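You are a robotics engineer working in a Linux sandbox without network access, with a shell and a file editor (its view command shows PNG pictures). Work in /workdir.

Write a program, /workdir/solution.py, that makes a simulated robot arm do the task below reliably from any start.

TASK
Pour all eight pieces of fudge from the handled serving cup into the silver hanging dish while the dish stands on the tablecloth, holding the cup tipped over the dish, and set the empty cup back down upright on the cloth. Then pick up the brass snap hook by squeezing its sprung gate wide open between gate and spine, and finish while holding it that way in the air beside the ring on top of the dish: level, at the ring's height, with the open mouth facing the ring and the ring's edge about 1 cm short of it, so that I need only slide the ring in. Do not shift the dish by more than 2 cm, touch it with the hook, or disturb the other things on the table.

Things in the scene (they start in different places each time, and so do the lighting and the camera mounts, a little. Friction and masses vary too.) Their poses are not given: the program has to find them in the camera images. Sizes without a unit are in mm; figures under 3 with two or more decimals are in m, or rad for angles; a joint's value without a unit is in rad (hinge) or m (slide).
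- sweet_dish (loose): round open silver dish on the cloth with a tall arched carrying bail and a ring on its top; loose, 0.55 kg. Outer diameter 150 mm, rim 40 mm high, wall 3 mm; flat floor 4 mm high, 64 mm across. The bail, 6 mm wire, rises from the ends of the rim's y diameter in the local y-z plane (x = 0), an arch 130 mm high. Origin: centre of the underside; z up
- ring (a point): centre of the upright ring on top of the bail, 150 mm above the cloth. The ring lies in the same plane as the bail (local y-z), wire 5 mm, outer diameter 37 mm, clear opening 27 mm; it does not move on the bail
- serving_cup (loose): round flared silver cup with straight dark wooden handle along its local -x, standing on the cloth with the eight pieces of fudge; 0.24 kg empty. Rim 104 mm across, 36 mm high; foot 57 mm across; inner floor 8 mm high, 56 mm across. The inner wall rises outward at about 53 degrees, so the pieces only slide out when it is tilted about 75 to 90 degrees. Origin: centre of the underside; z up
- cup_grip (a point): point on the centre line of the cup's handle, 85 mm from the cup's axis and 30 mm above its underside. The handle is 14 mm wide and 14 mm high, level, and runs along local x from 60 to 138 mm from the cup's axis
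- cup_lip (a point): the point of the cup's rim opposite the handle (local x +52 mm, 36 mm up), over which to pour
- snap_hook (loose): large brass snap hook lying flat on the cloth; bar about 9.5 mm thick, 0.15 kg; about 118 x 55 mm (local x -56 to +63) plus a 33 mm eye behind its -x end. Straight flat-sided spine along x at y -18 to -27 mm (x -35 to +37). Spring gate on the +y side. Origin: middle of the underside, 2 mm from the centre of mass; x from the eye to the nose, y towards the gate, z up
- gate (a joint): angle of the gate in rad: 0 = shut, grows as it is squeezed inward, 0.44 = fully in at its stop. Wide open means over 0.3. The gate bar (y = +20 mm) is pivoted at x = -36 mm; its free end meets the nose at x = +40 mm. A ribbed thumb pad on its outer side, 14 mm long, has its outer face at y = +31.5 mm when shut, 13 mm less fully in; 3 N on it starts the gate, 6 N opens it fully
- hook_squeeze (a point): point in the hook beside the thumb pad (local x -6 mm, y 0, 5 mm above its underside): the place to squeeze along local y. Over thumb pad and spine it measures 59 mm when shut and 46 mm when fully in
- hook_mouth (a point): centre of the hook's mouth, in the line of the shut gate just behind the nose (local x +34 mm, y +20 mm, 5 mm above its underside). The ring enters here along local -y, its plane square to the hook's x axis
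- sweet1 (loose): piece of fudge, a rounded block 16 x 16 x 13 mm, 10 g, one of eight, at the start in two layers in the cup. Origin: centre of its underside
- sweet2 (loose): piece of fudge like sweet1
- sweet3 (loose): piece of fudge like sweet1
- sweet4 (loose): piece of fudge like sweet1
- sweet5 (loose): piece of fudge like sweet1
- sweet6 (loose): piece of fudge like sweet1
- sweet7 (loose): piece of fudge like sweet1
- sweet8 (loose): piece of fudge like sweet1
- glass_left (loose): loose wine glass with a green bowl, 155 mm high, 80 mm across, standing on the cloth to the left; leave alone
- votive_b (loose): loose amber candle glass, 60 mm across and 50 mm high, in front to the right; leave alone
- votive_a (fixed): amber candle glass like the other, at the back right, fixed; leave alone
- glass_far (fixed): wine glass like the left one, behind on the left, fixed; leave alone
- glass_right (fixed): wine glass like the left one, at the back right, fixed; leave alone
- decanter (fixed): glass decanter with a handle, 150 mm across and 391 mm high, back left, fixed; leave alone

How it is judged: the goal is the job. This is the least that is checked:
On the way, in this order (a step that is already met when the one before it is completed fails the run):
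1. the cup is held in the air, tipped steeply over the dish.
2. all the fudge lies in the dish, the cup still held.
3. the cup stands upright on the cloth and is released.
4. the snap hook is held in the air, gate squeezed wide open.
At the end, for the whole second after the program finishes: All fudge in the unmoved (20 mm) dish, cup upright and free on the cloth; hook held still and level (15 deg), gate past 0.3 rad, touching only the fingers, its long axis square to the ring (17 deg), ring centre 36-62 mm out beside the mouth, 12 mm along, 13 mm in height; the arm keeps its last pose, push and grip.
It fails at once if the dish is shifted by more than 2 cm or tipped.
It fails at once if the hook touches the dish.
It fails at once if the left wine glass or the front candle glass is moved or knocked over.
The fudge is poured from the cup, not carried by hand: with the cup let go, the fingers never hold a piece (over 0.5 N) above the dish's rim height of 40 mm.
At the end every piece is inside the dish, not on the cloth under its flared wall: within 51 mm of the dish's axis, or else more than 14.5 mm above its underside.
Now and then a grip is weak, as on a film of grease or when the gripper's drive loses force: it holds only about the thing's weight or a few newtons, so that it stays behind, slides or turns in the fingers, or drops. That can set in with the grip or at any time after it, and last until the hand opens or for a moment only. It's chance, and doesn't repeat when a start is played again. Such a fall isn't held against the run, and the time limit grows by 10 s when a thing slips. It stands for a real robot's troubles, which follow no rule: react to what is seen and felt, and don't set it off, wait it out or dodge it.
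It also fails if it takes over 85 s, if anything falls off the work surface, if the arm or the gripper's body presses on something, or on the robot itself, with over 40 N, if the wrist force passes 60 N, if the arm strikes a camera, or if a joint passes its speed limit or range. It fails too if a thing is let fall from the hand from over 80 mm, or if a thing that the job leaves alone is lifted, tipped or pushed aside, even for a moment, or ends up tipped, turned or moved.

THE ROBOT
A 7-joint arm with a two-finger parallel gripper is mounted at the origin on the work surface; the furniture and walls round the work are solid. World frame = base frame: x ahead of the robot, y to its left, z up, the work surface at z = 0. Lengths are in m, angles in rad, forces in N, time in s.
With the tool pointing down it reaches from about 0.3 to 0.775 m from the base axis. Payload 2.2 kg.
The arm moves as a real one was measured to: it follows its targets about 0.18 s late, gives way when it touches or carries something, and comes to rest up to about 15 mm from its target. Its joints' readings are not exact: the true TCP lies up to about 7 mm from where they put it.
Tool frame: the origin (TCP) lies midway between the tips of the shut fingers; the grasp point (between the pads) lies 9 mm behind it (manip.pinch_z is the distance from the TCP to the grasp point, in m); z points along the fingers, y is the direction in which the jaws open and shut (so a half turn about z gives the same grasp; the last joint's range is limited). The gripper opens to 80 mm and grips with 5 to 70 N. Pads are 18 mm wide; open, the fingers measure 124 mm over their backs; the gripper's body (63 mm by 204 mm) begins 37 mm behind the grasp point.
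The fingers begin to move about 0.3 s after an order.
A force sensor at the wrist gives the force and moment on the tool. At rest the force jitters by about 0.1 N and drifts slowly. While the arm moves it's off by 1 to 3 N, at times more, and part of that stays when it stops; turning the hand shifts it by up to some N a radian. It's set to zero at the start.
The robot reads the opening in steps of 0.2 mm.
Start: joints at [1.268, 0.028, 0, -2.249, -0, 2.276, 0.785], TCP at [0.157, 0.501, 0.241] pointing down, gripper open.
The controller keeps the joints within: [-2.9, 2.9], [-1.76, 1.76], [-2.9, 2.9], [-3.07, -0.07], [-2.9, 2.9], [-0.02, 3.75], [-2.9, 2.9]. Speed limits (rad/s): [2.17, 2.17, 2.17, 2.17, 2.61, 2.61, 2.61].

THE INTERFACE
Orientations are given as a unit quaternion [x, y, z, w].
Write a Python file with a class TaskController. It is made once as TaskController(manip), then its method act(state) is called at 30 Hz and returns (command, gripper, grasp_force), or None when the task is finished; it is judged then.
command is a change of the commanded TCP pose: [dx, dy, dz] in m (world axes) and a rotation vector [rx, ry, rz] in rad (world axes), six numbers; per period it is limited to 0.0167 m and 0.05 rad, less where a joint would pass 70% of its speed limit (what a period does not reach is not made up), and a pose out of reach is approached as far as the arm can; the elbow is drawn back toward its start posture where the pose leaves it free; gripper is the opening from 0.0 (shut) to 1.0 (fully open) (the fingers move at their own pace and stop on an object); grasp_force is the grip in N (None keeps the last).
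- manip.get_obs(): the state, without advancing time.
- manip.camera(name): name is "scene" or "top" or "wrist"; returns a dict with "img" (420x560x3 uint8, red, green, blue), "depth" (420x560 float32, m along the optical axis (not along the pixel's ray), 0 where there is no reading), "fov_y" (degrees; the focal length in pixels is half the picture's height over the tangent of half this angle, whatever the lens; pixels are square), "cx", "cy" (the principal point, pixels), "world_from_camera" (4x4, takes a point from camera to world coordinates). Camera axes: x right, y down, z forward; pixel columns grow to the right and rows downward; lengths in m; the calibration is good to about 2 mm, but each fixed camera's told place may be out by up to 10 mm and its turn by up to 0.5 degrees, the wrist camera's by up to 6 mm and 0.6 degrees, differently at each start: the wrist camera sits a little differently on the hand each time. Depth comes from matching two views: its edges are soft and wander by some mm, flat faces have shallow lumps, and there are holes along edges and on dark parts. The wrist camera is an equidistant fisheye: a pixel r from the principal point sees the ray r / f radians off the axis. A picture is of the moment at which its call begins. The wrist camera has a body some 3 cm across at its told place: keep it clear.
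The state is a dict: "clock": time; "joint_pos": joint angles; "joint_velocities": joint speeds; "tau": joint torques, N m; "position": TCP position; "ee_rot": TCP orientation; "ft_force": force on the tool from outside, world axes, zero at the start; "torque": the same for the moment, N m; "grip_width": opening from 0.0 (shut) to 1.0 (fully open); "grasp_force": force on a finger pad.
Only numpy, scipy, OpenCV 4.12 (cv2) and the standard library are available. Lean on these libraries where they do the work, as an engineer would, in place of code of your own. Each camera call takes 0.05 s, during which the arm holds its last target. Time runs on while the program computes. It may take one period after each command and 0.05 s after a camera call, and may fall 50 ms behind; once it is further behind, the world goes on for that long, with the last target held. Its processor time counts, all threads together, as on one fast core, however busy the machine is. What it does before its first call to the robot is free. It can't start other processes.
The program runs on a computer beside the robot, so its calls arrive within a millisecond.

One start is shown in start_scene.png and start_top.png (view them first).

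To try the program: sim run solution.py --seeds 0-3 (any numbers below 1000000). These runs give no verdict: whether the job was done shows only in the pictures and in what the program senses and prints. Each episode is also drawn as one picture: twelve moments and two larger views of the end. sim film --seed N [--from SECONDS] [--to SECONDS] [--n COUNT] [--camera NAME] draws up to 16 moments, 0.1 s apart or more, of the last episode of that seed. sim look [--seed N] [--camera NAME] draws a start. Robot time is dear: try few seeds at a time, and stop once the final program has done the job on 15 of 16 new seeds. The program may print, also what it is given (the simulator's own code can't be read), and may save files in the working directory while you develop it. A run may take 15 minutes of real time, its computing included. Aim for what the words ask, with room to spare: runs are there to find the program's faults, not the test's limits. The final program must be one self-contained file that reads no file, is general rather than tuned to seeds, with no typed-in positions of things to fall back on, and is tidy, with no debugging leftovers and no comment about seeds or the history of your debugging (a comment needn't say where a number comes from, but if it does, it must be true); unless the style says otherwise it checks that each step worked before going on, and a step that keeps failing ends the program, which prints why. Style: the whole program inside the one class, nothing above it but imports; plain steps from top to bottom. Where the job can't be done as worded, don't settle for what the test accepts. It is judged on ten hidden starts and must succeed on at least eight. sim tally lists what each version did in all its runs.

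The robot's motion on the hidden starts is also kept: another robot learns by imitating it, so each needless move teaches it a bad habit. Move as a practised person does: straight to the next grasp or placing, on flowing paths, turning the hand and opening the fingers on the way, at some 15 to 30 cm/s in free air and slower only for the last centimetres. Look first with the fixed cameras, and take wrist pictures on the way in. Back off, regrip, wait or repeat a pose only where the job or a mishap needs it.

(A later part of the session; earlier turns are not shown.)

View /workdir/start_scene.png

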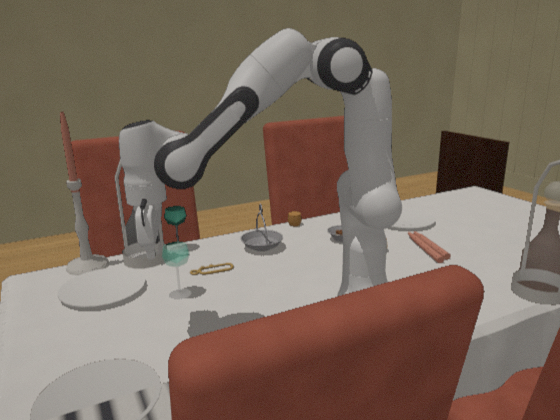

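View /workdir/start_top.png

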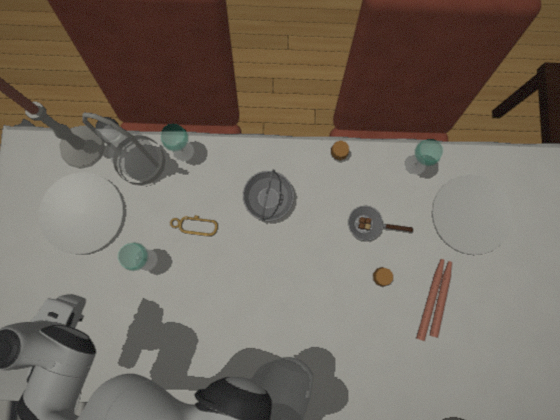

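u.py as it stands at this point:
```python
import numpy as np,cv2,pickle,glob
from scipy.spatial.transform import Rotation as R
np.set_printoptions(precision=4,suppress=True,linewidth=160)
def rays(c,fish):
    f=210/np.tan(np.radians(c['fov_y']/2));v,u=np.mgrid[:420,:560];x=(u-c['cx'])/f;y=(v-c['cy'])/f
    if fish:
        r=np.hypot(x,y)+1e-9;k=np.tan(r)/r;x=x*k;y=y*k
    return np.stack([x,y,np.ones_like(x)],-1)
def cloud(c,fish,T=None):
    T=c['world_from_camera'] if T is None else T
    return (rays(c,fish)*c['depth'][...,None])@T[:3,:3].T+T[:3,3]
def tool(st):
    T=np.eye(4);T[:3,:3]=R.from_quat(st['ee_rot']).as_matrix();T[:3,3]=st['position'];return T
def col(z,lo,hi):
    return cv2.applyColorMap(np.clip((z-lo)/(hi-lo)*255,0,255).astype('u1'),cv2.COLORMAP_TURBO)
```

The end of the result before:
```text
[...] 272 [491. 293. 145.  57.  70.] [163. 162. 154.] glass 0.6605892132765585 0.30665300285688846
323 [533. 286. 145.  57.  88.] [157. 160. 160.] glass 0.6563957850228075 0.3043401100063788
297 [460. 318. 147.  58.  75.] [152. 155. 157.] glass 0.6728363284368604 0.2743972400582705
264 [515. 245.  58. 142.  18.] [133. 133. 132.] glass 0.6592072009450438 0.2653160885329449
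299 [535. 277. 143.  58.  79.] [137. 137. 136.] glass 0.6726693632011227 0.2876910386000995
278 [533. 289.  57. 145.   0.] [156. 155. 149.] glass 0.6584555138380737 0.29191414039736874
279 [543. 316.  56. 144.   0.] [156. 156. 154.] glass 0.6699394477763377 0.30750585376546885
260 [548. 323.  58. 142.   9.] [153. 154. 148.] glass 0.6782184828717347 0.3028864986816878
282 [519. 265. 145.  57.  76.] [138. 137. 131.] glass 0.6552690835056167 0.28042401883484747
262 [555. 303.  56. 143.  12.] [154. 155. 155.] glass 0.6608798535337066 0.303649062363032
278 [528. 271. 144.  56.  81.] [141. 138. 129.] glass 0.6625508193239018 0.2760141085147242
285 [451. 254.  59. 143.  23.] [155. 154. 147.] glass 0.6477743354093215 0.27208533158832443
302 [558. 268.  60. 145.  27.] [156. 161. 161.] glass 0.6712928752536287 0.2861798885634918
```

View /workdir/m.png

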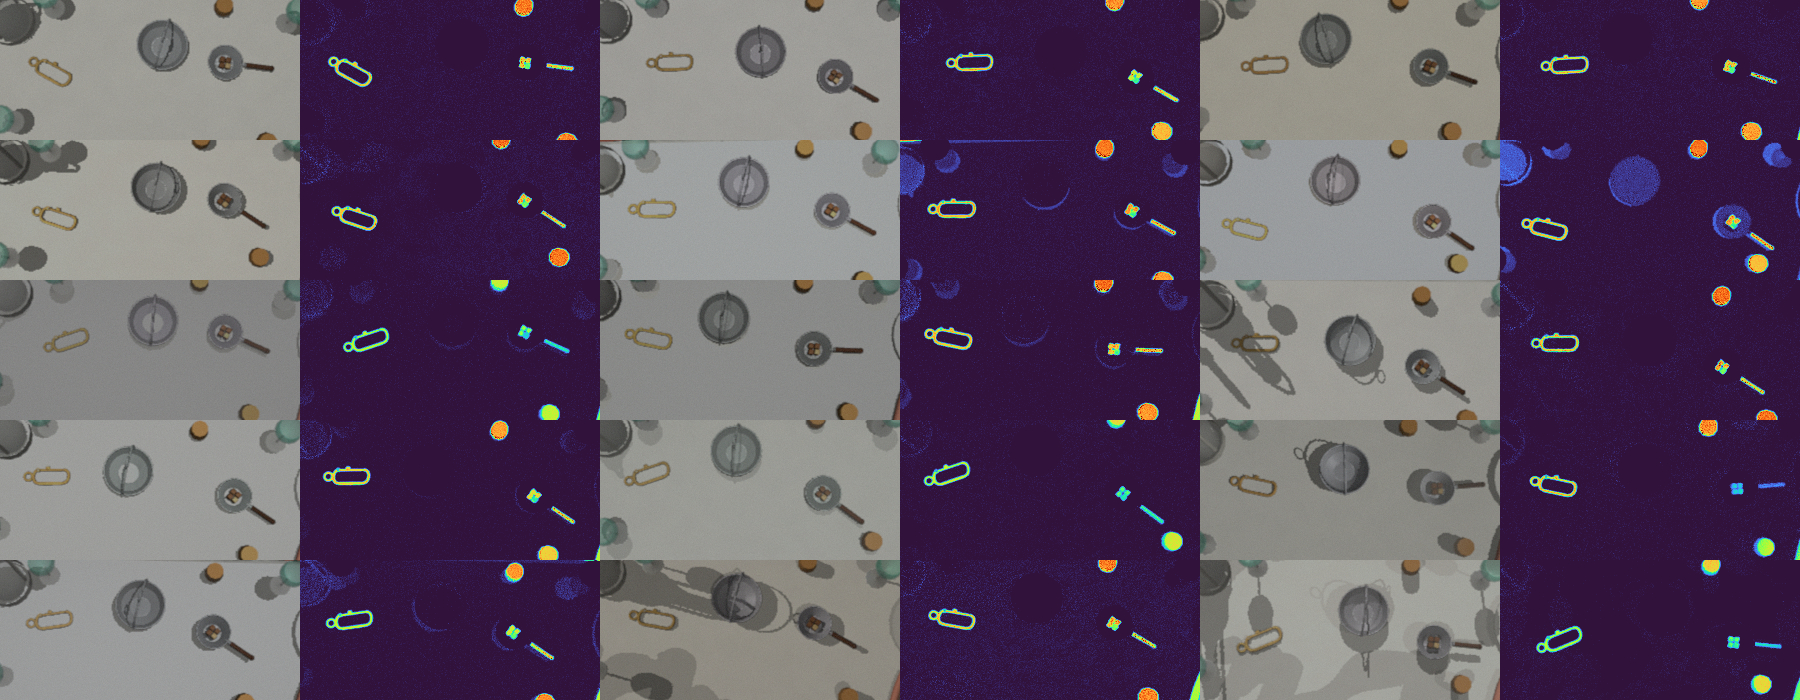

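```bash
cd /workdir; cat > fly.py <<'E'
import numpy as np,cv2,pickle,time
from scipy.spatial.transform import Rotation as R, Slerp
from scipy.interpolate import CubicSpline
def ori(yaw,pitch): return R.from_euler('ZY',[yaw,pitch])*R.from_euler('x',np.pi)
class TaskController:
    def __init__(s,m):
        s.m=m;s.g=s.run();s.log=[];s.pics=[];s.grip=1.
    def act(s,st):
        s.st=st;return next(s.g,None)
    def pic(s,tag):
        st=s.m.get_obs();c=s.m.camera('wrist');s.pics.append((tag,st,c))
    def go(s,pts,rot,T,hold=0,every=.4,tag=''):
        pts=np.array([s.p]+pts);d=np.r_[0,np.cumsum(np.linalg.norm(np.diff(pts,axis=0),axis=1))];sp=CubicSpline(d/d[-1],pts,bc_type='natural')
        sl=Slerp([0,1],R.concatenate([s.r,rot]));t0=s.st['clock'];nx=t0+every
        while s.st['clock']<t0+T+hold:
            if s.st['clock']>nx and s.st['clock']<t0+T+.3: s.pic(tag);nx+=every
            u=min(1,(s.m.get_obs()['clock']-t0)/T);u=u*u*(3-2*u)
            dp=sp(u)-s.p;dp*=min(1,.016/(np.linalg.norm(dp)+1e-9));dr=(sl(u)*s.r.inv()).as_rotvec();dr*=min(1,.049/(np.linalg.norm(dr)+1e-9))
            s.p=s.p+dp;s.r=R.from_rotvec(dr)*s.r
            s.log.append((s.st,s.p,s.r.as_quat()))
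            yield np.r_[dp,dr],s.grip,20
        s.pic(tag+'end')
    def run(s):
        s.p=s.st['position'].copy();s.r=R.from_quat(s.st['ee_rot'])
        c=s.m.camera('top');s.pic('start')
        f=210/np.tan(np.radians(c['fov_y']/2));v,u=np.mgrid[:420,:560];T=c['world_from_camera']
        P=(np.stack([(u-c['cx'])/f,(v-c['cy'])/f,u*0+1],-1)*c['depth'][...,None])@T[:3,:3].T+T[:3,3]
        zone=(c['depth']>0)&(P[...,0]>.38)&(P[...,0]<.66)&(abs(P[...,1])<.43);P[...,2]-=np.median(P[zone][:,2])
        N,L,S,_=cv2.connectedComponentsWithStats((zone&(P[...,2]>.018)).astype('u1'))
        for i in range(1,N):
            q=P[L==i]
            if S[i,4]>500 and abs(q[:,1].mean())<.12 : dish=(q[:,:2].max(0)+q[:,:2].min(0))/2
            elif S[i,4]>500 and q[:,1].mean()<-.12:
                e=np.linalg.svd(q[:,:2]-q[:,:2].mean(0),full_matrices=False)[2][0];e*=np.sign(e[1]);cup=q[:,:2].mean(0);cy=np.arctan2(e[1],e[0])
        n=c['img']/np.median(c['img'][zone],0);w=(n[...,0]-n[...,2])/(n[...,0]+n[...,2]+.02)
        q=P[zone&(w>.14)&(P[...,1]>.1)][:,:2];hook=q.mean(0);h=np.linalg.svd(q-hook,full_matrices=False)[2][0];h*=np.sign(h[1]);hy=np.arctan2(h[1],h[0])
        print(dish,cup,cy,hook,hy)
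        g=np.r_[cup-.09*e,.07]
        yield from s.go([[dish[0]-.12,dish[1]+.05,.23],g+[0,0.02,.08],g],ori(cy,-np.radians(25)),4.5,1.,tag='cup')
        yield from s.go([g+[0,.02,.1],[dish[0]-.07,dish[1],.23],np.r_[hook+[0,-.02],.12],np.r_[hook,.04]],ori(hy,0),4.,1.,tag='hook')
        yield from s.go([np.r_[hook+[0,-.03],.12],np.r_[dish+[-.065,.04],.18]],ori(np.pi/2,0),2.,1.,tag='ring')
        for d in([.004,0,0],[0,.004,0],[0,0,.004],[-.004,-.004,-.004]):
            yield from s.go([s.p+d],s.r,.1,.7,every=9,tag='step')
        pickle.dump((c,s.pics,s.log),open('data/fly_%d.pkl'%(time.time()*10),'wb'))
E
sim run fly.py --seeds 20-21
```

```text
seed 20: ran (18.23 s, 0.08 s of it while the program computed)
  peaks (forces smoothed over 0.04 s; joint_speed as a share of its limit): {'wrist_N': 2.14, 'joint_speed': 0.57}
  printed:
    [ 0.55936368 -0.01480394] [ 0.49594112 -0.31121342] 1.6121349475339215 [0.51633536 0.2641904 ] 1.320425315818909
seed 21: ran (18.25 s, 0.1 s of it while the program computed)
  peaks (forces smoothed over 0.04 s; joint_speed as a share of its limit): {'wrist_N': 5.51, 'joint_speed': 0.4}
  printed:
    [0.59423027 0.01838893] [ 0.51600953 -0.22598858] 0.9181771089303685 [0.55219884 0.30271339] 1.7219775877918586
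seed 20 drawn, picture: /workdir/pics/film_18_20.png
seed 21 drawn, picture: /workdir/pics/film_18_21.png
2 run
```

```bash
cd /workdir; python3 -c "import matplotlib" ; python3 -c "
from u import *
for f in sorted(glob.glob('data/fly*')):
  top,pics,log=pickle.load(open(f,'rb'))
  t=np.array([l[0]['clock'] for l in log]);p=np.array([l[0]['position'] for l in log]);c=np.array([l[1] for l in log]);q=R.from_quat([l[0]['ee_rot'] for l in log]);cq=R.from_quat([l[2] for l in log])
  cd=np.stack([np.interp(t-.18,t,c[:,k]) for k in range(3)],1)
  er=(q*cq.inv()).as_rotvec()
  for i in range(0,len(t),7): print('%.2f'%t[i],c[i],(1000*(p-c)[i]).round(1),(1000*(p-cd)[i]).round(1),np.degrees(er[i]).round(1),log[i][0]['ft_force'].round(1))
  for tag,st,c in pics:
    P=cloud(c,1);p=P[(abs(P[...,2])<.015)&(c['depth']>0)];p0=st['position'];k=abs(p[:,2]-np.median(p[:,2]))<.005
    for j in range(5):
      A=np.c_[p[:,:2]-p0[:2],np.ones(len(p))];w=np.linalg.lstsq(A[k],p[k,2],rcond=None)[0];r=p[:,2]-A@w;k=abs(r)<2.5*r[k].std()
    M=np.linalg.inv(tool(st))@c['world_from_camera']
    print(tag,'%.2f'%st['clock'],p0,w,r[k].std().round(5),M[:3,3])
ims=[c['img'][::2,::2,::-1] for _,_,c in pics][:30]
while len(ims)%6: ims.append(ims[0]*0)
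cv2.imwrite('m.png',np.vstack([np.hstack(ims[i:i+6]) for i in range(0,len(ims),6)]))
"
```

View /workdir/m.png

View /workdir/pics/film_18_21.png

```text
0.00 [0.1576 0.5004 0.2419] [-1.   1.1  0.1] [-1.   1.1  0.1] [-0.  0. -0.] [0. 0. 0.]
0.33 [0.1669 0.4895 0.2408] [-9.  11.6  1.2] [-1.1  2.3  0.3] [-0.4  0.  -0.4] [-0.4  0.2  0.6]
0.62 [0.19   0.4622 0.2381] [-18.1  30.1   0.6] [-5.9 15.6 -0.8] [-1.6  0.3 -1.9] [-1.   0.7 -0.3]
0.90 [0.224  0.4213 0.2343] [-21.1  41.4  -0.1] [ 1.6 14.  -2.6] [-2.3  0.3 -2.5] [-0.1 -0.4 -0.1]
1.13 [0.2582 0.3783 0.2307] [-24.4  49.4   0.8] [ 2.4 15.4 -1.9] [-2.7  0.3 -2.8] [0.1 0.6 0.2]
1.42 [0.3046 0.3151 0.2266] [-26.8  57.7   0.9] [-0.9 21.6 -1.3] [-3.1  0.4 -3.1] [-0.1  0.9  0.9]
1.70 [0.3493 0.2447 0.2242] [-20.3  56.1  -0.8] [ 6.9 11.9 -2.1] [-3.4  0.5 -3.3] [ 0.8 -0.3  0.3]
1.93 [0.39   0.1673 0.2241] [-23.8  70.1  -2.2] [ 5.1 13.2 -1.9] [-3.8  0.6 -3.2] [ 0.1  1.  -0.1]
2.22 [0.4284 0.0703 0.2278] [-18.3  74.   -5.9] [ 3.8 14.7 -3.2] [-4.   0.1 -3.5] [-0.2  0.2  1.7]
2.50 [ 0.4556 -0.0294  0.2349] [-17.9  67.1  -8.9] [-4.  10.6 -4.5] [-3.2  0.1 -3.4] [-0.3 -2.2  1.2]
2.73 [ 0.4763 -0.1393  0.241 ] [-24.   95.7  -3.7] [-8.7 10.8  0.5] [-1.9 -0.1 -3.5] [-0.9  1.4  2.7]
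3.02 [ 0.4895 -0.2422  0.2356] [-21.9  81.6  10.6] [-14.8  21.9   5.6] [-1.3 -0.5 -4.1] [-0.9 -1.2  0.9]
3.30 [ 0.4963 -0.3192  0.2128] [-15.8  59.3  31.4] [-12.   13.6  14.8] [-2.4 -0.7 -3.8] [ 0.1 -3.2  2.8]
3.53 [ 0.4989 -0.3607  0.1816] [-11.6  44.3  38.5] [-9.8 14.  13.6] [-3.   0.2 -3. ] [-0.5 -1.4  1.9]
3.82 [ 0.4998 -0.3868  0.1353] [-9.8 23.6 39. ] [-9.5 12.4 13.5] [-2.9  1.2 -2.3] [-1.  -2.9  2.4]
4.10 [ 0.4998 -0.3969  0.0943] [-8.7 13.8 31.3] [-8.8  8.5  6.8] [-1.7  1.8 -1.7] [-0.6 -1.6  0.9]
4.33 [ 0.4997 -0.4004  0.0744] [-6.2 10.9 20.2] [-6.3  8.5  6.1] [-0.8  1.4 -1.6] [-1.4 -1.6  0.9]
4.62 [ 0.4997 -0.4011  0.07  ] [-3.6  8.   3.1] [-3.6  7.9  2.8] [ 0.   0.8 -1.5] [-0.7 -1.7  1.1]
4.85 [ 0.4997 -0.4011  0.07  ] [-2.3  6.   0.6] [-2.3  6.   0.6] [ 0.1  0.4 -0.6] [-1.  -1.8  1.9]
5.08 [ 0.4997 -0.4011  0.07  ] [-1.8  4.6 -1.6] [-1.8  4.6 -1.6] [0.1 0.  0.3] [-1.7 -1.9  1.9]
5.32 [ 0.4997 -0.4011  0.07  ] [-1.5  3.8 -3.4] [-1.5  3.8 -3.4] [ 0.2 -0.1  0.6] [-1.6 -2.3  1.9]
5.60 [ 0.4997 -0.401   0.0711] [-0.9  3.6 -4.5] [-0.9  3.7 -3.3] [ 0.2 -0.1  0.6] [-1.7 -1.8  1.9]
5.83 [ 0.4998 -0.3995  0.0859] [ -0.5   1.7 -17. ] [-0.4  3.  -4.1] [ 0.6 -0.2  0.9] [-1.9 -2.1  0.9]
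6.12 [ 0.5    -0.3946  0.1233] [  5.   -6.1 -35. ] [  5.   -3.2 -15.4] [ 0.6 -0.7  1.1] [-1.5 -1.5  0.7]
6.35 [ 0.4996 -0.3801  0.1721] [ 11.  -19.8 -49. ] [10.6 -7.  -9. ] [ 0.9 -1.1  1.5] [-1.5 -1.6  1.3]
6.63 [ 0.4978 -0.3513  0.2082] [ 14.5 -35.3 -34.8] [ 13.  -11.5  -7.7] [ 1.3 -1.4  1.5] [-1.5 -1.4  1.4]
6.92 [ 0.4938 -0.2896  0.2369] [ 17.1 -59.  -19.1] [ 14.8 -23.7  -6.5] [ 2.5 -1.1  1.8] [-1.8 -2.8  1.3]
7.15 [ 0.4899 -0.2135  0.2459] [ 21.5 -76.5  -5.8] [ 18.5 -15.1   0. ] [ 3.7 -0.8  2.4] [-0.8 -2.4  2.4]
7.43 [ 0.4875 -0.1143  0.2418] [ 21.8 -86.1   6.1] [ 20.3 -12.5   1.9] [ 3.7 -0.4  2.4] [-0.7 -2.1  1.9]
7.72 [ 0.4897 -0.009   0.2292] [ 15.8 -76.4  11. ] [ 17.8 -13.6   3.1] [3.7 0.1 2.9] [-1.4 -0.6  1.4]
7.95 [0.497  0.0842 0.2145] [  5.8 -77.1  13.7] [11.7 -8.   2.3] [3.9 0.3 2.9] [-1.   0.1  1. ]
8.23 [0.5062 0.1634 0.1917] [ -8.1 -59.6  25.4] [-1.5 -5.2  8.1] [ 2.4 -0.1  2.5] [-0.5 -0.9  2.5]
8.52 [0.5136 0.2195 0.1554] [-16.6 -42.   34.5] [-13.1 -15.9  14. ] [ 1.6 -0.2  2.4] [-0.8 -0.1  0.5]
8.75 [0.5166 0.2483 0.1102] [-14.1 -28.   48.5] [-12.   -6.5  11.3] [ 1.8 -0.1  2.2] [-0.8 -0.2  0.9]
9.03 [0.5168 0.258  0.0746] [-10.1 -12.   37.9] [-10.1  -5.2  11.1] [1.4 0.4 1.4] [-0.3  0.6  0.4]
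9.32 [0.5164 0.2632 0.0463] [-8.8 -6.7 23.4] [-9.  -4.9 12.7] [1.1 0.8 0.9] [-0.6  0.1  0.3]
9.55 [0.5163 0.2642 0.04  ] [-7.9 -3.8  8.1] [-8.  -3.3  4.6] [0.7 0.9 0.5] [ 0.4 -0.3  0.2]
9.83 [0.5163 0.2642 0.04  ] [-5.9 -2.6  2.3] [-5.9 -2.6  2.3] [0.2 0.7 0.4] [-0.3  0.1  0.4]
10.07 [0.5163 0.2642 0.04  ] [-4.4 -3.   2.6] [-4.4 -3.   2.6] [-0.   0.5  0.5] [-0.4 -0.2  0.4]
10.30 [0.5163 0.2642 0.04  ] [-4.2 -3.5  2.3] [-4.2 -3.5  2.3] [-0.3  0.4  0.6] [-0.2 -0.1  0.1]
10.53 [0.5163 0.264  0.0406] [-3.9 -3.7  1.5] [-3.9 -3.8  2.1] [-0.6  0.2  0.6] [-0.3 -0.1 -0.2]
10.82 [0.5166 0.2597 0.057 ] [ -3.5   0.9 -14.7] [-3.3 -2.9 -0.2] [-0.6  0.1 -0.4] [-0.6  0.   0.1]
11.10 [0.5168 0.2459 0.0985] [  2.9  13.3 -40.8] [  3.    3.6 -13.3] [-0.4 -0.6 -2.5] [-1.1 -0.3 -1.2]
11.33 [0.5155 0.2216 0.1347] [ 11.6  29.4 -39.1] [ 10.4   9.3 -11.6] [-0.6 -0.9 -3.1] [-0.8  1.   0.5]
11.62 [0.5108 0.1706 0.1634] [ 18.2  47.4 -23.2] [14.9 13.9 -8. ] [-0.8 -0.9 -3.6] [-0.4  0.4  0.3]
11.90 [0.5039 0.1082 0.1755] [ 21.   51.  -10.6] [16.6 11.8 -4.6] [-1.1 -0.7 -3.8] [-0.7  1.5  0.4]
12.13 [0.4987 0.0622 0.1787] [19.4 42.2 -6.3] [15.4  7.6 -4.1] [-1.3 -0.4 -3.3] [-0.3  0.1  0.1]
12.42 [0.4948 0.0287 0.1799] [14.3 22.4 -3.9] [12.4  5.8 -3.4] [-1.4  0.  -2.5] [-1.2 -0.8 -0.7]
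12.70 [0.4944 0.0252 0.18  ] [ 9.4  0.7 -2.8] [ 9.3  0.6 -2.8] [-1.4  0.3 -1.4] [-1.1 -1.   0. ]
12.93 [0.4944 0.0252 0.18  ] [ 8.4  0.1 -2.8] [ 8.4  0.1 -2.8] [-1.4  0.3 -1.1] [-1.1 -0.3  0.2]
13.17 [0.4944 0.0252 0.18  ] [ 8.3  0.1 -2.9] [ 8.3  0.1 -2.9] [-1.4  0.3 -1.1] [-1.6  0.1  0. ]
13.40 [0.4944 0.0252 0.18  ] [ 8.3  0.1 -2.9] [ 8.3  0.1 -2.9] [-1.4  0.3 -1. ] [-1.5  0.1 -0.1]
13.68 [0.4984 0.0252 0.18  ] [ 4.3  0.1 -2.9] [ 8.1  0.1 -2.9] [-1.4  0.3 -1. ] [-1.6  0.1  0.1]
13.92 [0.4984 0.0252 0.18  ] [ 4.3  0.1 -2.9] [ 4.3  0.1 -2.9] [-1.4  0.3 -1. ] [-1.5  0.2  0. ]
14.15 [0.4984 0.0252 0.18  ] [ 4.3  0.1 -2.9] [ 4.3  0.1 -2.9] [-1.4  0.3 -1. ] [-1.6  0.1 -0.1]
14.43 [0.4984 0.0289 0.18  ] [ 4.3 -3.6 -2.9] [ 4.3  0.1 -2.9] [-1.4  0.3 -1. ] [-1.6  0.1  0.1]
14.67 [0.4984 0.0292 0.18  ] [ 4.2 -1.8 -2.9] [ 4.2 -1.8 -2.9] [-1.3  0.3 -0.8] [-1.3 -0.2  0.3]
14.90 [0.4984 0.0292 0.18  ] [ 4.2 -0.8 -2.9] [ 4.2 -0.8 -2.9] [-1.3  0.3 -0.7] [-1.5 -0.   0.3]
15.13 [0.4984 0.0292 0.18  ] [ 4.1 -0.8 -2.9] [ 4.1 -0.8 -2.9] [-1.3  0.3 -0.7] [-1.4 -0.2  0.3]
15.42 [0.4984 0.0292 0.184 ] [ 4.4 -0.7 -6.2] [ 4.4 -0.7 -5.6] [-1.3  0.3 -0.7] [-1.  -0.1  0.2]
15.65 [0.4984 0.0292 0.184 ] [ 5.  -0.6 -4.2] [ 5.  -0.6 -4.2] [-1.3  0.  -0.7] [-1.3 -0.2  0.2]
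15.88 [0.4984 0.0292 0.184 ] [ 5.  -0.4 -4. ] [ 5.  -0.4 -4. ] [-1.3  0.  -0.7] [-1.4 -0.1  0.5]
16.17 [0.4944 0.0252 0.18  ] [ 9.   3.4 -0.1] [ 7.   1.4 -2. ] [-1.3  0.  -0.7] [-1.   0.3  0.2]
16.40 [0.4944 0.0252 0.18  ] [ 7.5  0.6 -1.4] [ 7.5  0.6 -1.4] [-1.3  0.2 -1. ] [-1.3 -0.7  0.2]
16.63 [0.4944 0.0252 0.18  ] [ 7.4  0.3 -1.6] [ 7.4  0.3 -1.6] [-1.3  0.2 -1. ] [-1.3 -0.5  0.3]
start 0.05 [0.1567 0.5015 0.242 ] [0.0155 0.0054 0.0043] 0.00069 [ 0.0664  0.0142 -0.0916]
cup 0.43 [0.161  0.4999 0.2418] [0.0154 0.0052 0.0043] 0.00069 [ 0.0664  0.0142 -0.0916]
cup 0.82 [0.1926 0.4733 0.2352] [0.0156 0.004  0.0042] 0.00069 [ 0.0664  0.0142 -0.0916]
cup 1.23 [0.25   0.4086 0.23  ] [0.0158 0.0011 0.0042] 0.00069 [ 0.0664  0.0142 -0.0916]
cup 1.62 [0.3137 0.3237 0.2244] [ 0.0159 -0.0029  0.0041] 0.00068 [ 0.0664  0.0142 -0.0916]
cup 2.03 [0.3846 0.2029 0.2218] [ 0.0154 -0.0089  0.0039] 0.00069 [ 0.0664  0.0142 -0.0916]
cup 2.42 [0.4298 0.0727 0.2221] [ 0.0129 -0.0155  0.0036] 0.00069 [ 0.0664  0.0142 -0.0916]
cup 2.83 [ 0.4588 -0.0861  0.241 ] [ 0.0054 -0.0233  0.0029] 0.0007 [ 0.0664  0.0142 -0.0916]
cup 3.22 [ 0.4773 -0.2322  0.2476] [-0.0045 -0.0266  0.003 ] 0.00071 [ 0.0664  0.0142 -0.0916]
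cup 3.60 [ 0.4885 -0.3304  0.21  ] [-0.0091 -0.0274  0.0035] 0.00067 [ 0.0664  0.0142 -0.0916]
cup 4.02 [ 0.4907 -0.3795  0.1393] [-0.0102 -0.028   0.0038] 0.00063 [ 0.0664  0.0142 -0.0916]
cup 4.40 [ 0.4946 -0.3904  0.0872] [-0.0101 -0.0282  0.0037] 0.0006 [ 0.0664  0.0142 -0.0916]
cupend 5.52 [ 0.4986 -0.3974  0.0665] [-0.0085 -0.0289  0.0035] 0.00059 [ 0.0664  0.0142 -0.0916]
hook 5.93 [ 0.5005 -0.3983  0.0732] [-0.008  -0.0293  0.0035] 0.00059 [ 0.0664  0.0142 -0.0916]
hook 6.35 [ 0.5107 -0.3999  0.1231] [-0.0076 -0.0296  0.0035] 0.00062 [ 0.0664  0.0142 -0.0916]
hook 6.73 [ 0.5122 -0.3767  0.191 ] [-0.0069 -0.0296  0.0034] 0.00066 [ 0.0664  0.0142 -0.0916]
hook 7.15 [ 0.5114 -0.2899  0.2401] [-0.0035 -0.029   0.0032] 0.0007 [ 0.0664  0.0142 -0.0916]
hook 7.53 [ 0.5086 -0.1584  0.2459] [ 0.0022 -0.027   0.0033] 0.00071 [ 0.0664  0.0142 -0.0916]
hook 7.95 [0.5028 0.0071 0.2282] [ 0.0093 -0.0224  0.0037] 0.0007 [ 0.0664  0.0142 -0.0916]
hook 8.33 [0.4963 0.1336 0.2085] [ 0.014  -0.0163  0.004 ] 0.00068 [ 0.0664  0.0142 -0.0916]
hook 8.75 [0.5025 0.2203 0.1587] [ 0.0161 -0.0107  0.0042] 0.00064 [ 0.0664  0.0142 -0.0916]
hook 9.13 [0.5072 0.2508 0.0956] [ 0.0161 -0.0079  0.0042] 0.0006 [ 0.0664  0.0142 -0.0916]
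hook 9.55 [0.5084 0.2604 0.0481] [ 0.0157 -0.0063  0.0042] 0.00058 [ 0.0664  0.0142 -0.0916]
hookend 10.53 [0.5125 0.2604 0.0421] [ 0.0155 -0.0063  0.0043] 0.00058 [ 0.0664  0.0142 -0.0916]
ring 10.95 [0.5154 0.2605 0.0456] [ 0.0156 -0.0063  0.0044] 0.00058 [ 0.0664  0.0142 -0.0916]
ring 11.37 [0.5279 0.2485 0.1019] [ 0.0161 -0.0085  0.0045] 0.0006 [ 0.0664  0.0142 -0.0916]
ring 11.75 [0.5276 0.1914 0.1545] [ 0.016  -0.0115  0.0044] 0.00063 [ 0.0664  0.0142 -0.0916]
ring 12.17 [0.5169 0.0965 0.1731] [ 0.0147 -0.0146  0.0042] 0.00065 [ 0.0664  0.0142 -0.0916]
ring 12.55 [0.5058 0.0345 0.1767] [ 0.0136 -0.0166  0.0042] 0.00065 [ 0.0664  0.0142 -0.0916]
ringend 13.53 [0.5027 0.0253 0.1771] [ 0.0134 -0.0169  0.0041] 0.00065 [ 0.0664  0.0142 -0.0916]
stepend 14.35 [0.5027 0.0253 0.1771] [ 0.0134 -0.0169  0.0041] 0.00066 [ 0.0664  0.0142 -0.0916]
stepend 15.17 [0.5025 0.0284 0.1771] [ 0.0135 -0.0168  0.0041] 0.00065 [ 0.0664  0.0142 -0.0916]
stepend 15.98 [0.5034 0.0288 0.18  ] [ 0.0135 -0.0168  0.0042] 0.00066 [ 0.0664  0.0142 -0.0916]
stepend 16.80 [0.5017 0.0255 0.1784] [ 0.0134 -0.0169  0.0041] 0.00065 [ 0.0664  0.0142 -0.0916]
0.00 [0.1578 0.5005 0.242 ] [-1.1  0.9  0.1] [-1.1  0.9  0.1] [-0.  0.  0.] [0. 0. 0.]
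0.33 [0.1689 0.4915 0.2412] [-10.8   9.5   0.8] [-1.3  1.8  0.2] [-0.3  0.2  0.2] [-0.2  0.3 -0.2]
0.62 [0.1966 0.4688 0.2393] [-22.4  25.3   1.1] [-7.7 13.2  0.1] [-1.3  0.6 -0.8] [-0.6  0.6  0.4]
0.90 [0.2372 0.4346 0.2366] [-27.6  35.6  -0.7] [-0.5 12.6 -2.5] [-1.8  1.1 -1. ] [1.  0.1 0.1]
1.13 [0.2777 0.3986 0.234 ] [-32.1  42.6   0.1] [-0.3 14.1 -2. ] [-2.   1.3 -1. ] [ 0.5 -0.1 -0.4]
1.42 [0.3315 0.3453 0.2308] [-34.7  49.8   0.3] [-5.3 19.7 -1.4] [-2.2  1.5 -0.9] [-0.2  1.6  0.3]
1.70 [0.3828 0.2836 0.2284] [-27.5  50.8  -0.7] [ 4.  11.2 -2. ] [-2.5  1.3 -0.8] [ 1.2 -0.2  0.1]
1.93 [0.4237 0.2193 0.2273] [-25.9  60.1  -1.4] [ 3.7 11.7 -2. ] [-3.3  1.  -0.3] [ 0.8  0.4 -0.9]
2.22 [0.4598 0.1326 0.2281] [-16.5  67.8  -3.1] [ 3.  15.5 -2.4] [-3.6  1.3 -0.3] [0.1 1.2 0.8]
2.50 [0.4772 0.0438 0.231 ] [-1.2 60.6 -5.7] [ 7.2  6.7 -3.7] [-3.5  1.6 -0.4] [ 2.4 -1.2  0.3]
2.73 [ 0.4811 -0.0534  0.2334] [ 5.5 79.3 -6.9] [ 7.2  7.5 -5.4] [-3.6  1.3 -0.4] [1.3 0.7 0.1]
3.02 [ 0.4757 -0.1491  0.2267] [ 3.9 68.6  1.3] [ 0.  13.5 -4.2] [-2.9  1.4 -0.7] [-0.1  2.2  0.3]
3.30 [ 0.4678 -0.2222  0.2043] [-1.4 53.2 20.9] [-6.4  9.8  4.9] [-1.3  0.6 -0.8] [ 0.9 -2.1  1.1]
3.53 [ 0.4631 -0.2612  0.1746] [-4.  39.3 33.6] [-7.5 10.8  9.9] [-1.1  0.4 -0.9] [-0.   0.3  0.1]
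3.82 [ 0.4609 -0.285   0.1308] [-6.4 20.1 40.2] [-7.1 10.1 16.2] [-1.6  1.  -0.7] [ 0.4 -0.1  1.2]
4.10 [ 0.461  -0.2938  0.0926] [-7.8 11.6 31.6] [-7.6  7.   8.7] [-1.   1.7 -0.4] [ 0.7 -0.8  0.6]
4.33 [ 0.4613 -0.2968  0.0741] [-7.7  8.7 20.1] [-7.5  6.6  7. ] [-0.4  1.9 -0.2] [0.8 0.9 0.6]
4.62 [ 0.4614 -0.2975  0.07  ] [-6.9  5.4  3.6] [-6.9  5.4  3.4] [-0.1  2.  -0.3] [0.4 0.4 0.6]
4.85 [ 0.4614 -0.2975  0.07  ] [-3.7  4.6  0.8] [-3.7  4.6  0.8] [ 0.2  1.3 -0.8] [1.3 0.3 0.7]
5.08 [ 0.4614 -0.2975  0.07  ] [-1.6  4.2 -1.3] [-1.6  4.2 -1.3] [ 0.3  0.7 -1. ] [1.1 0.5 0.8]
5.32 [ 0.4614 -0.2975  0.07  ] [-1.4  3.4 -3.4] [-1.4  3.4 -3.4] [ 0.2  0.5 -0.6] [0.8 0.6 0.7]
5.60 [ 0.4613 -0.2974  0.0711] [-1.2  2.6 -6.1] [-1.2  2.7 -5. ] [ 0.2  0.3 -0.1] [1.2 0.5 0.6]
5.83 [ 0.4609 -0.2961  0.0849] [ -0.3   0.7 -18.2] [-0.6  1.8 -6.1] [ 0.5 -0.  -0.2] [1.2 0.  0.2]
6.12 [ 0.4602 -0.2918  0.12  ] [  5.3  -6.7 -35.4] [  4.9  -4.2 -16.9] [ 0.4 -0.5 -1. ] [0.3 0.6 0.4]
6.35 [ 0.4611 -0.2792  0.1663] [ 10.  -18.4 -49.1] [ 11.   -7.3 -11.2] [ 0.8 -0.9 -2.1] [1.  0.4 0.1]
6.63 [ 0.4661 -0.2534  0.2009] [  7.8 -31.5 -35.9] [ 12.1 -10.   -9.9] [ 1.2 -1.1 -2.1] [ 0.9  0.3 -0.4]
6.92 [ 0.479  -0.197   0.2287] [  1.9 -53.3 -21. ] [  9.3 -21.7  -9.3] [ 1.9 -1.4 -2.7] [ 0.1  0.  -0.1]
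7.15 [ 0.4953 -0.1259  0.2379] [ -1.3 -68.3  -8.9] [ 11.8 -10.9  -2.8] [ 3.  -1.2 -3.4] [ 1.2  0.5 -0.1]
7.43 [ 0.5143 -0.0357  0.2351] [ -4.7 -75.2   3.3] [ 8.8 -9.9  0.2] [ 3.2 -0.4 -2.6] [ 0.5 -1.2 -0.3]
7.72 [0.5314 0.0643 0.2247] [ -6.9 -73.1  11.1] [  2.8 -13.1   4.4] [ 3.1 -0.3 -2.5] [0.3 0.  0.3]
7.95 [0.5416 0.1453 0.2105] [-14.8 -72.2  17.4] [-7.1 -9.3  5.6] [ 2.8 -0.4 -3.3] [0.2 1.5 0.1]
8.23 [0.5481 0.2141 0.1867] [-16.7 -57.   25.2] [-12.6 -11.1   7.5] [ 1.9 -0.4 -2.4] [1.6 0.1 0.3]
8.52 [0.5514 0.2634 0.1498] [-14.6 -38.3  34.4] [-13.3 -16.5  14.5] [ 1.8 -0.2 -2.2] [-0.5  0.3  1.4]
8.75 [0.5523 0.2884 0.1057] [-13.  -25.1  46.1] [-12.4  -6.4  10. ] [ 2.   0.1 -2.3] [-0.3  1.2 -0.7]
9.03 [0.5524 0.2971 0.0722] [-10.6 -11.6  35.2] [-10.7  -5.5   9.9] [ 1.5  0.5 -1.5] [0.1 0.6 0.2]
9.32 [0.5522 0.3018 0.0458] [-9.4 -7.1 21.6] [-9.4 -5.4 11.7] [ 1.1  0.8 -1.1] [0.  1.  0.2]
9.55 [0.5522 0.3027 0.04  ] [-8.4 -4.2  7.6] [-8.4 -3.7  4.4] [ 0.6  0.9 -0.7] [-0.   0.9 -0.1]
9.83 [0.5522 0.3027 0.04  ] [-6.3 -2.8  2.5] [-6.3 -2.8  2.5] [ 0.2  0.7 -0.5] [-0.3  0.6 -0.3]
10.07 [0.5522 0.3027 0.04  ] [-4.8 -3.2  2.9] [-4.8 -3.2  2.9] [-0.1  0.4 -0.4] [0.  1.1 0. ]
10.30 [0.5522 0.3027 0.04  ] [-4.5 -3.8  2.6] [-4.5 -3.8  2.6] [-0.4  0.3 -0.3] [ 0.2  0.8 -0.2]
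10.53 [0.5522 0.3026 0.0406] [-4.2 -4.   1.7] [-4.2 -4.2  2.3] [-0.7  0.1 -0.2] [ 0.   0.3 -0. ]
10.82 [0.5524 0.2982 0.0573] [ -3.7   0.5 -14.7] [-3.5 -3.4  0.1] [-0.7  0.1 -0.1] [-0.4  0.5  0.2]
11.10 [0.5526 0.284  0.0993] [  3.1  12.2 -40.8] [  3.2   2.2 -12.9] [-0.3 -0.6  0.1] [-6.4 -0.5 -2. ]
11.33 [0.5513 0.259  0.1359] [  7.8  29.4 -42. ] [  6.6   8.7 -14.4] [-0.7 -0.5  0.3] [-0.   1.  -0.5]
11.62 [0.5463 0.2068 0.1645] [ 18.8  47.9 -21.9] [15.4 13.6 -6.8] [-0.8 -1.1  0.3] [-0.6  1.7 -0.5]
11.90 [0.5392 0.143  0.1762] [22.1 51.7 -9.6] [17.5 11.7 -3.9] [-1.1 -0.9  0.1] [ 0.1  1.3 -0.5]
12.13 [0.5337 0.0961 0.179 ] [19.7 42.4 -5.4] [15.6  7.1 -3.6] [-1.5 -0.2 -0.2] [0.2 0.1 0.4]
12.42 [0.5297 0.062  0.1799] [14.  22.1 -2.7] [12.   5.1 -2.3] [-1.6  0.5 -0.7] [ 0.2 -0.   0.5]
12.70 [0.5292 0.0584 0.18  ] [ 8.9  0.  -2.2] [ 8.8 -0.  -2.2] [-1.5  0.5 -1.1] [-0.5  0.3 -0.1]
12.93 [0.5292 0.0584 0.18  ] [ 7.7 -0.6 -2.3] [ 7.7 -0.6 -2.3] [-1.5  0.5 -1.1] [-0.4  0.4  0.3]
13.17 [0.5292 0.0584 0.18  ] [ 7.7 -0.6 -2.4] [ 7.7 -0.6 -2.4] [-1.5  0.5 -1.1] [-0.1  0.4  0.3]
13.40 [0.5292 0.0584 0.18  ] [ 7.7 -0.6 -2.4] [ 7.7 -0.6 -2.4] [-1.5  0.5 -1.1] [0.  0.4 0.2]
13.68 [0.5332 0.0584 0.18  ] [ 3.7 -0.3 -2.4] [ 7.5 -0.3 -2.4] [-1.4  0.5 -1. ] [0.2 0.5 0.2]
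13.92 [0.5332 0.0584 0.18  ] [ 3.9 -0.4 -2.2] [ 3.9 -0.4 -2.2] [-1.4  0.5 -1.1] [ 0.3 -0.1  0.1]
14.15 [0.5332 0.0584 0.18  ] [ 4.  -0.5 -2.3] [ 4.  -0.5 -2.3] [-1.4  0.5 -1.1] [ 0.4 -0.   0.2]
14.43 [0.5332 0.0621 0.18  ] [ 4.  -4.1 -2.3] [ 4.  -0.4 -2.3] [-1.4  0.5 -1.1] [0.2 0.2 0.2]
14.67 [0.5332 0.0624 0.18  ] [ 3.7 -1.7 -2.3] [ 3.7 -1.7 -2.3] [-1.3  0.5 -0.8] [-0.3  0.3  0. ]
14.90 [0.5332 0.0624 0.18  ] [ 3.6 -0.5 -2.3] [ 3.6 -0.5 -2.3] [-1.3  0.5 -0.7] [-0.1  0.4  0.3]
15.13 [0.5332 0.0624 0.18  ] [ 3.6 -0.6 -2.3] [ 3.6 -0.6 -2.3] [-1.3  0.5 -0.7] [-0.2  0.3  0.1]
15.42 [0.5332 0.0624 0.184 ] [ 3.8 -0.6 -5.6] [ 3.8 -0.6 -5.1] [-1.2  0.4 -0.7] [ 0.3 -0.2 -0.2]
15.65 [0.5332 0.0624 0.184 ] [ 4.3 -0.4 -3.6] [ 4.3 -0.4 -3.6] [-1.2  0.2 -0.7] [0.2 0.5 0.4]
15.88 [0.5332 0.0624 0.184 ] [ 4.3 -0.4 -3.5] [ 4.3 -0.4 -3.5] [-1.2  0.2 -0.7] [0.3 0.3 0.5]
16.17 [0.5292 0.0584 0.18  ] [8.3 3.3 0.4] [ 6.4  1.3 -1.5] [-1.2  0.2 -0.7] [0.2 0.9 0.4]
16.40 [0.5292 0.0584 0.18  ] [ 7.   0.2 -1.1] [ 7.   0.2 -1.1] [-1.2  0.4 -1. ] [ 0.2  0.2 -0.1]
16.63 [0.5292 0.0584 0.18  ] [ 6.8  0.1 -1.2] [ 6.8  0.1 -1.2] [-1.2  0.4 -1.1] [0.1 0.5 0.1]
start 0.05 [0.1567 0.5015 0.242 ] [0.0266 0.0097 0.003 ] 0.00069 [ 0.0664  0.0142 -0.0916]
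cup 0.43 [0.1618 0.4998 0.242 ] [0.0266 0.0094 0.003 ] 0.0007 [ 0.0664  0.0142 -0.0916]
cup 0.82 [0.1978 0.4789 0.2368] [0.027  0.0077 0.003 ] 0.00069 [ 0.0664  0.0142 -0.0916]
cup 1.23 [0.2643 0.4251 0.233 ] [0.0272 0.0046 0.0031] 0.00069 [ 0.0664  0.0142 -0.0916]
cup 1.62 [0.3379 0.3539 0.2286] [0.0271 0.0008 0.0032] 0.00069 [ 0.0664  0.0142 -0.0916]
cup 2.03 [0.4168 0.2504 0.2253] [ 0.0263 -0.0042  0.0033] 0.00069 [ 0.0664  0.0142 -0.0916]
cup 2.42 [0.468  0.1353 0.225 ] [ 0.0242 -0.0099  0.0033] 0.00069 [ 0.0664  0.0142 -0.0916]
cup 2.83 [ 0.4859 -0.0162  0.2259] [ 0.0194 -0.0162  0.0031] 0.00069 [ 0.0664  0.0142 -0.0916]
cup 3.22 [ 0.4705 -0.1437  0.2281] [ 0.012  -0.0207  0.0027] 0.00069 [ 0.0664  0.0142 -0.0916]
cup 3.60 [ 0.4573 -0.2355  0.2005] [ 0.0048 -0.0217  0.0026] 0.00067 [ 0.0664  0.0142 -0.0916]
cup 4.02 [ 0.4536 -0.2791  0.1376] [ 0.0011 -0.0211  0.0028] 0.00063 [ 0.0664  0.0142 -0.0916]
cup 4.40 [ 0.4537 -0.2893  0.0872] [ 0.0002 -0.0207  0.0029] 0.0006 [ 0.0664  0.0142 -0.0916]
cupend 5.52 [ 0.46   -0.2946  0.0652] [ 0.0012 -0.021   0.0029] 0.00059 [ 0.0664  0.0142 -0.0916]
hook 5.93 [ 0.4616 -0.296   0.0707] [ 0.0018 -0.0213  0.003 ] 0.00059 [ 0.0664  0.0142 -0.0916]
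hook 6.35 [ 0.4711 -0.2976  0.1172] [ 0.003  -0.0218  0.003 ] 0.00062 [ 0.0664  0.0142 -0.0916]
hook 6.73 [ 0.4758 -0.2754  0.1823] [ 0.0048 -0.0222  0.0029] 0.00066 [ 0.0664  0.0142 -0.0916]
hook 7.15 [ 0.494  -0.1942  0.229 ] [ 0.0093 -0.0216  0.0029] 0.0007 [ 0.0664  0.0142 -0.0916]
hook 7.53 [ 0.5169 -0.0733  0.2377] [ 0.0155 -0.0191  0.003 ] 0.00071 [ 0.0664  0.0142 -0.0916]
hook 7.95 [0.5268 0.0731 0.2278] [ 0.0222 -0.0134  0.0033] 0.0007 [ 0.0664  0.0142 -0.0916]
hook 8.33 [0.5339 0.1844 0.2036] [ 0.0258 -0.0078  0.0034] 0.00068 [ 0.0664  0.0142 -0.0916]
hook 8.75 [0.5393 0.2633 0.1518] [ 0.0273 -0.0033  0.0034] 0.00064 [ 0.0664  0.0142 -0.0916]
hook 9.13 [0.5422 0.2896 0.0915] [ 0.0273 -0.0008  0.0034] 0.0006 [ 0.0664  0.0142 -0.0916]
hook 9.55 [0.5438 0.2985 0.0476] [0.0272 0.0003 0.0035] 0.00058 [ 0.0664  0.0142 -0.0916]
hookend 10.53 [0.548  0.2985 0.0423] [0.027  0.0004 0.0035] 0.00058 [ 0.0664  0.0142 -0.0916]
ring 10.95 [0.5513 0.2983 0.0461] [0.0272 0.0002 0.0036] 0.00058 [ 0.0664  0.0142 -0.0916]
ring 11.37 [0.5609 0.286  0.1008] [ 0.0273 -0.0018  0.0036] 0.0006 [ 0.0664  0.0142 -0.0916]
ring 11.75 [0.564  0.2276 0.1567] [ 0.0269 -0.0047  0.0035] 0.00063 [ 0.0664  0.0142 -0.0916]
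ring 12.17 [0.5522 0.1305 0.1742] [ 0.0253 -0.0077  0.0032] 0.00065 [ 0.0664  0.0142 -0.0916]
ring 12.55 [0.5404 0.0673 0.1776] [ 0.024  -0.0095  0.0031] 0.00066 [ 0.0664  0.0142 -0.0916]
ringend 13.53 [0.5369 0.0578 0.1776] [ 0.0238 -0.0097  0.0031] 0.00065 [ 0.0664  0.0142 -0.0916]
stepend 14.35 [0.5372 0.058  0.1777] [ 0.0237 -0.0097  0.0031] 0.00066 [ 0.0664  0.0142 -0.0916]
stepend 15.17 [0.5368 0.0618 0.1777] [ 0.0238 -0.0096  0.0031] 0.00066 [ 0.0664  0.0142 -0.0916]
stepend 15.98 [0.5376 0.062  0.1805] [ 0.0238 -0.0096  0.0031] 0.00066 [ 0.0664  0.0142 -0.0916]
stepend 16.80 [0.536  0.0587 0.1788] [ 0.0238 -0.0097  0.0031] 0.00066 [ 0.0664  0.0142 -0.0916]
Traceback (most recent call last):
  File "<string>", line 1, in <module>
    import matplotlib
ModuleNotFoundError: No module named 'matplotlib'
```

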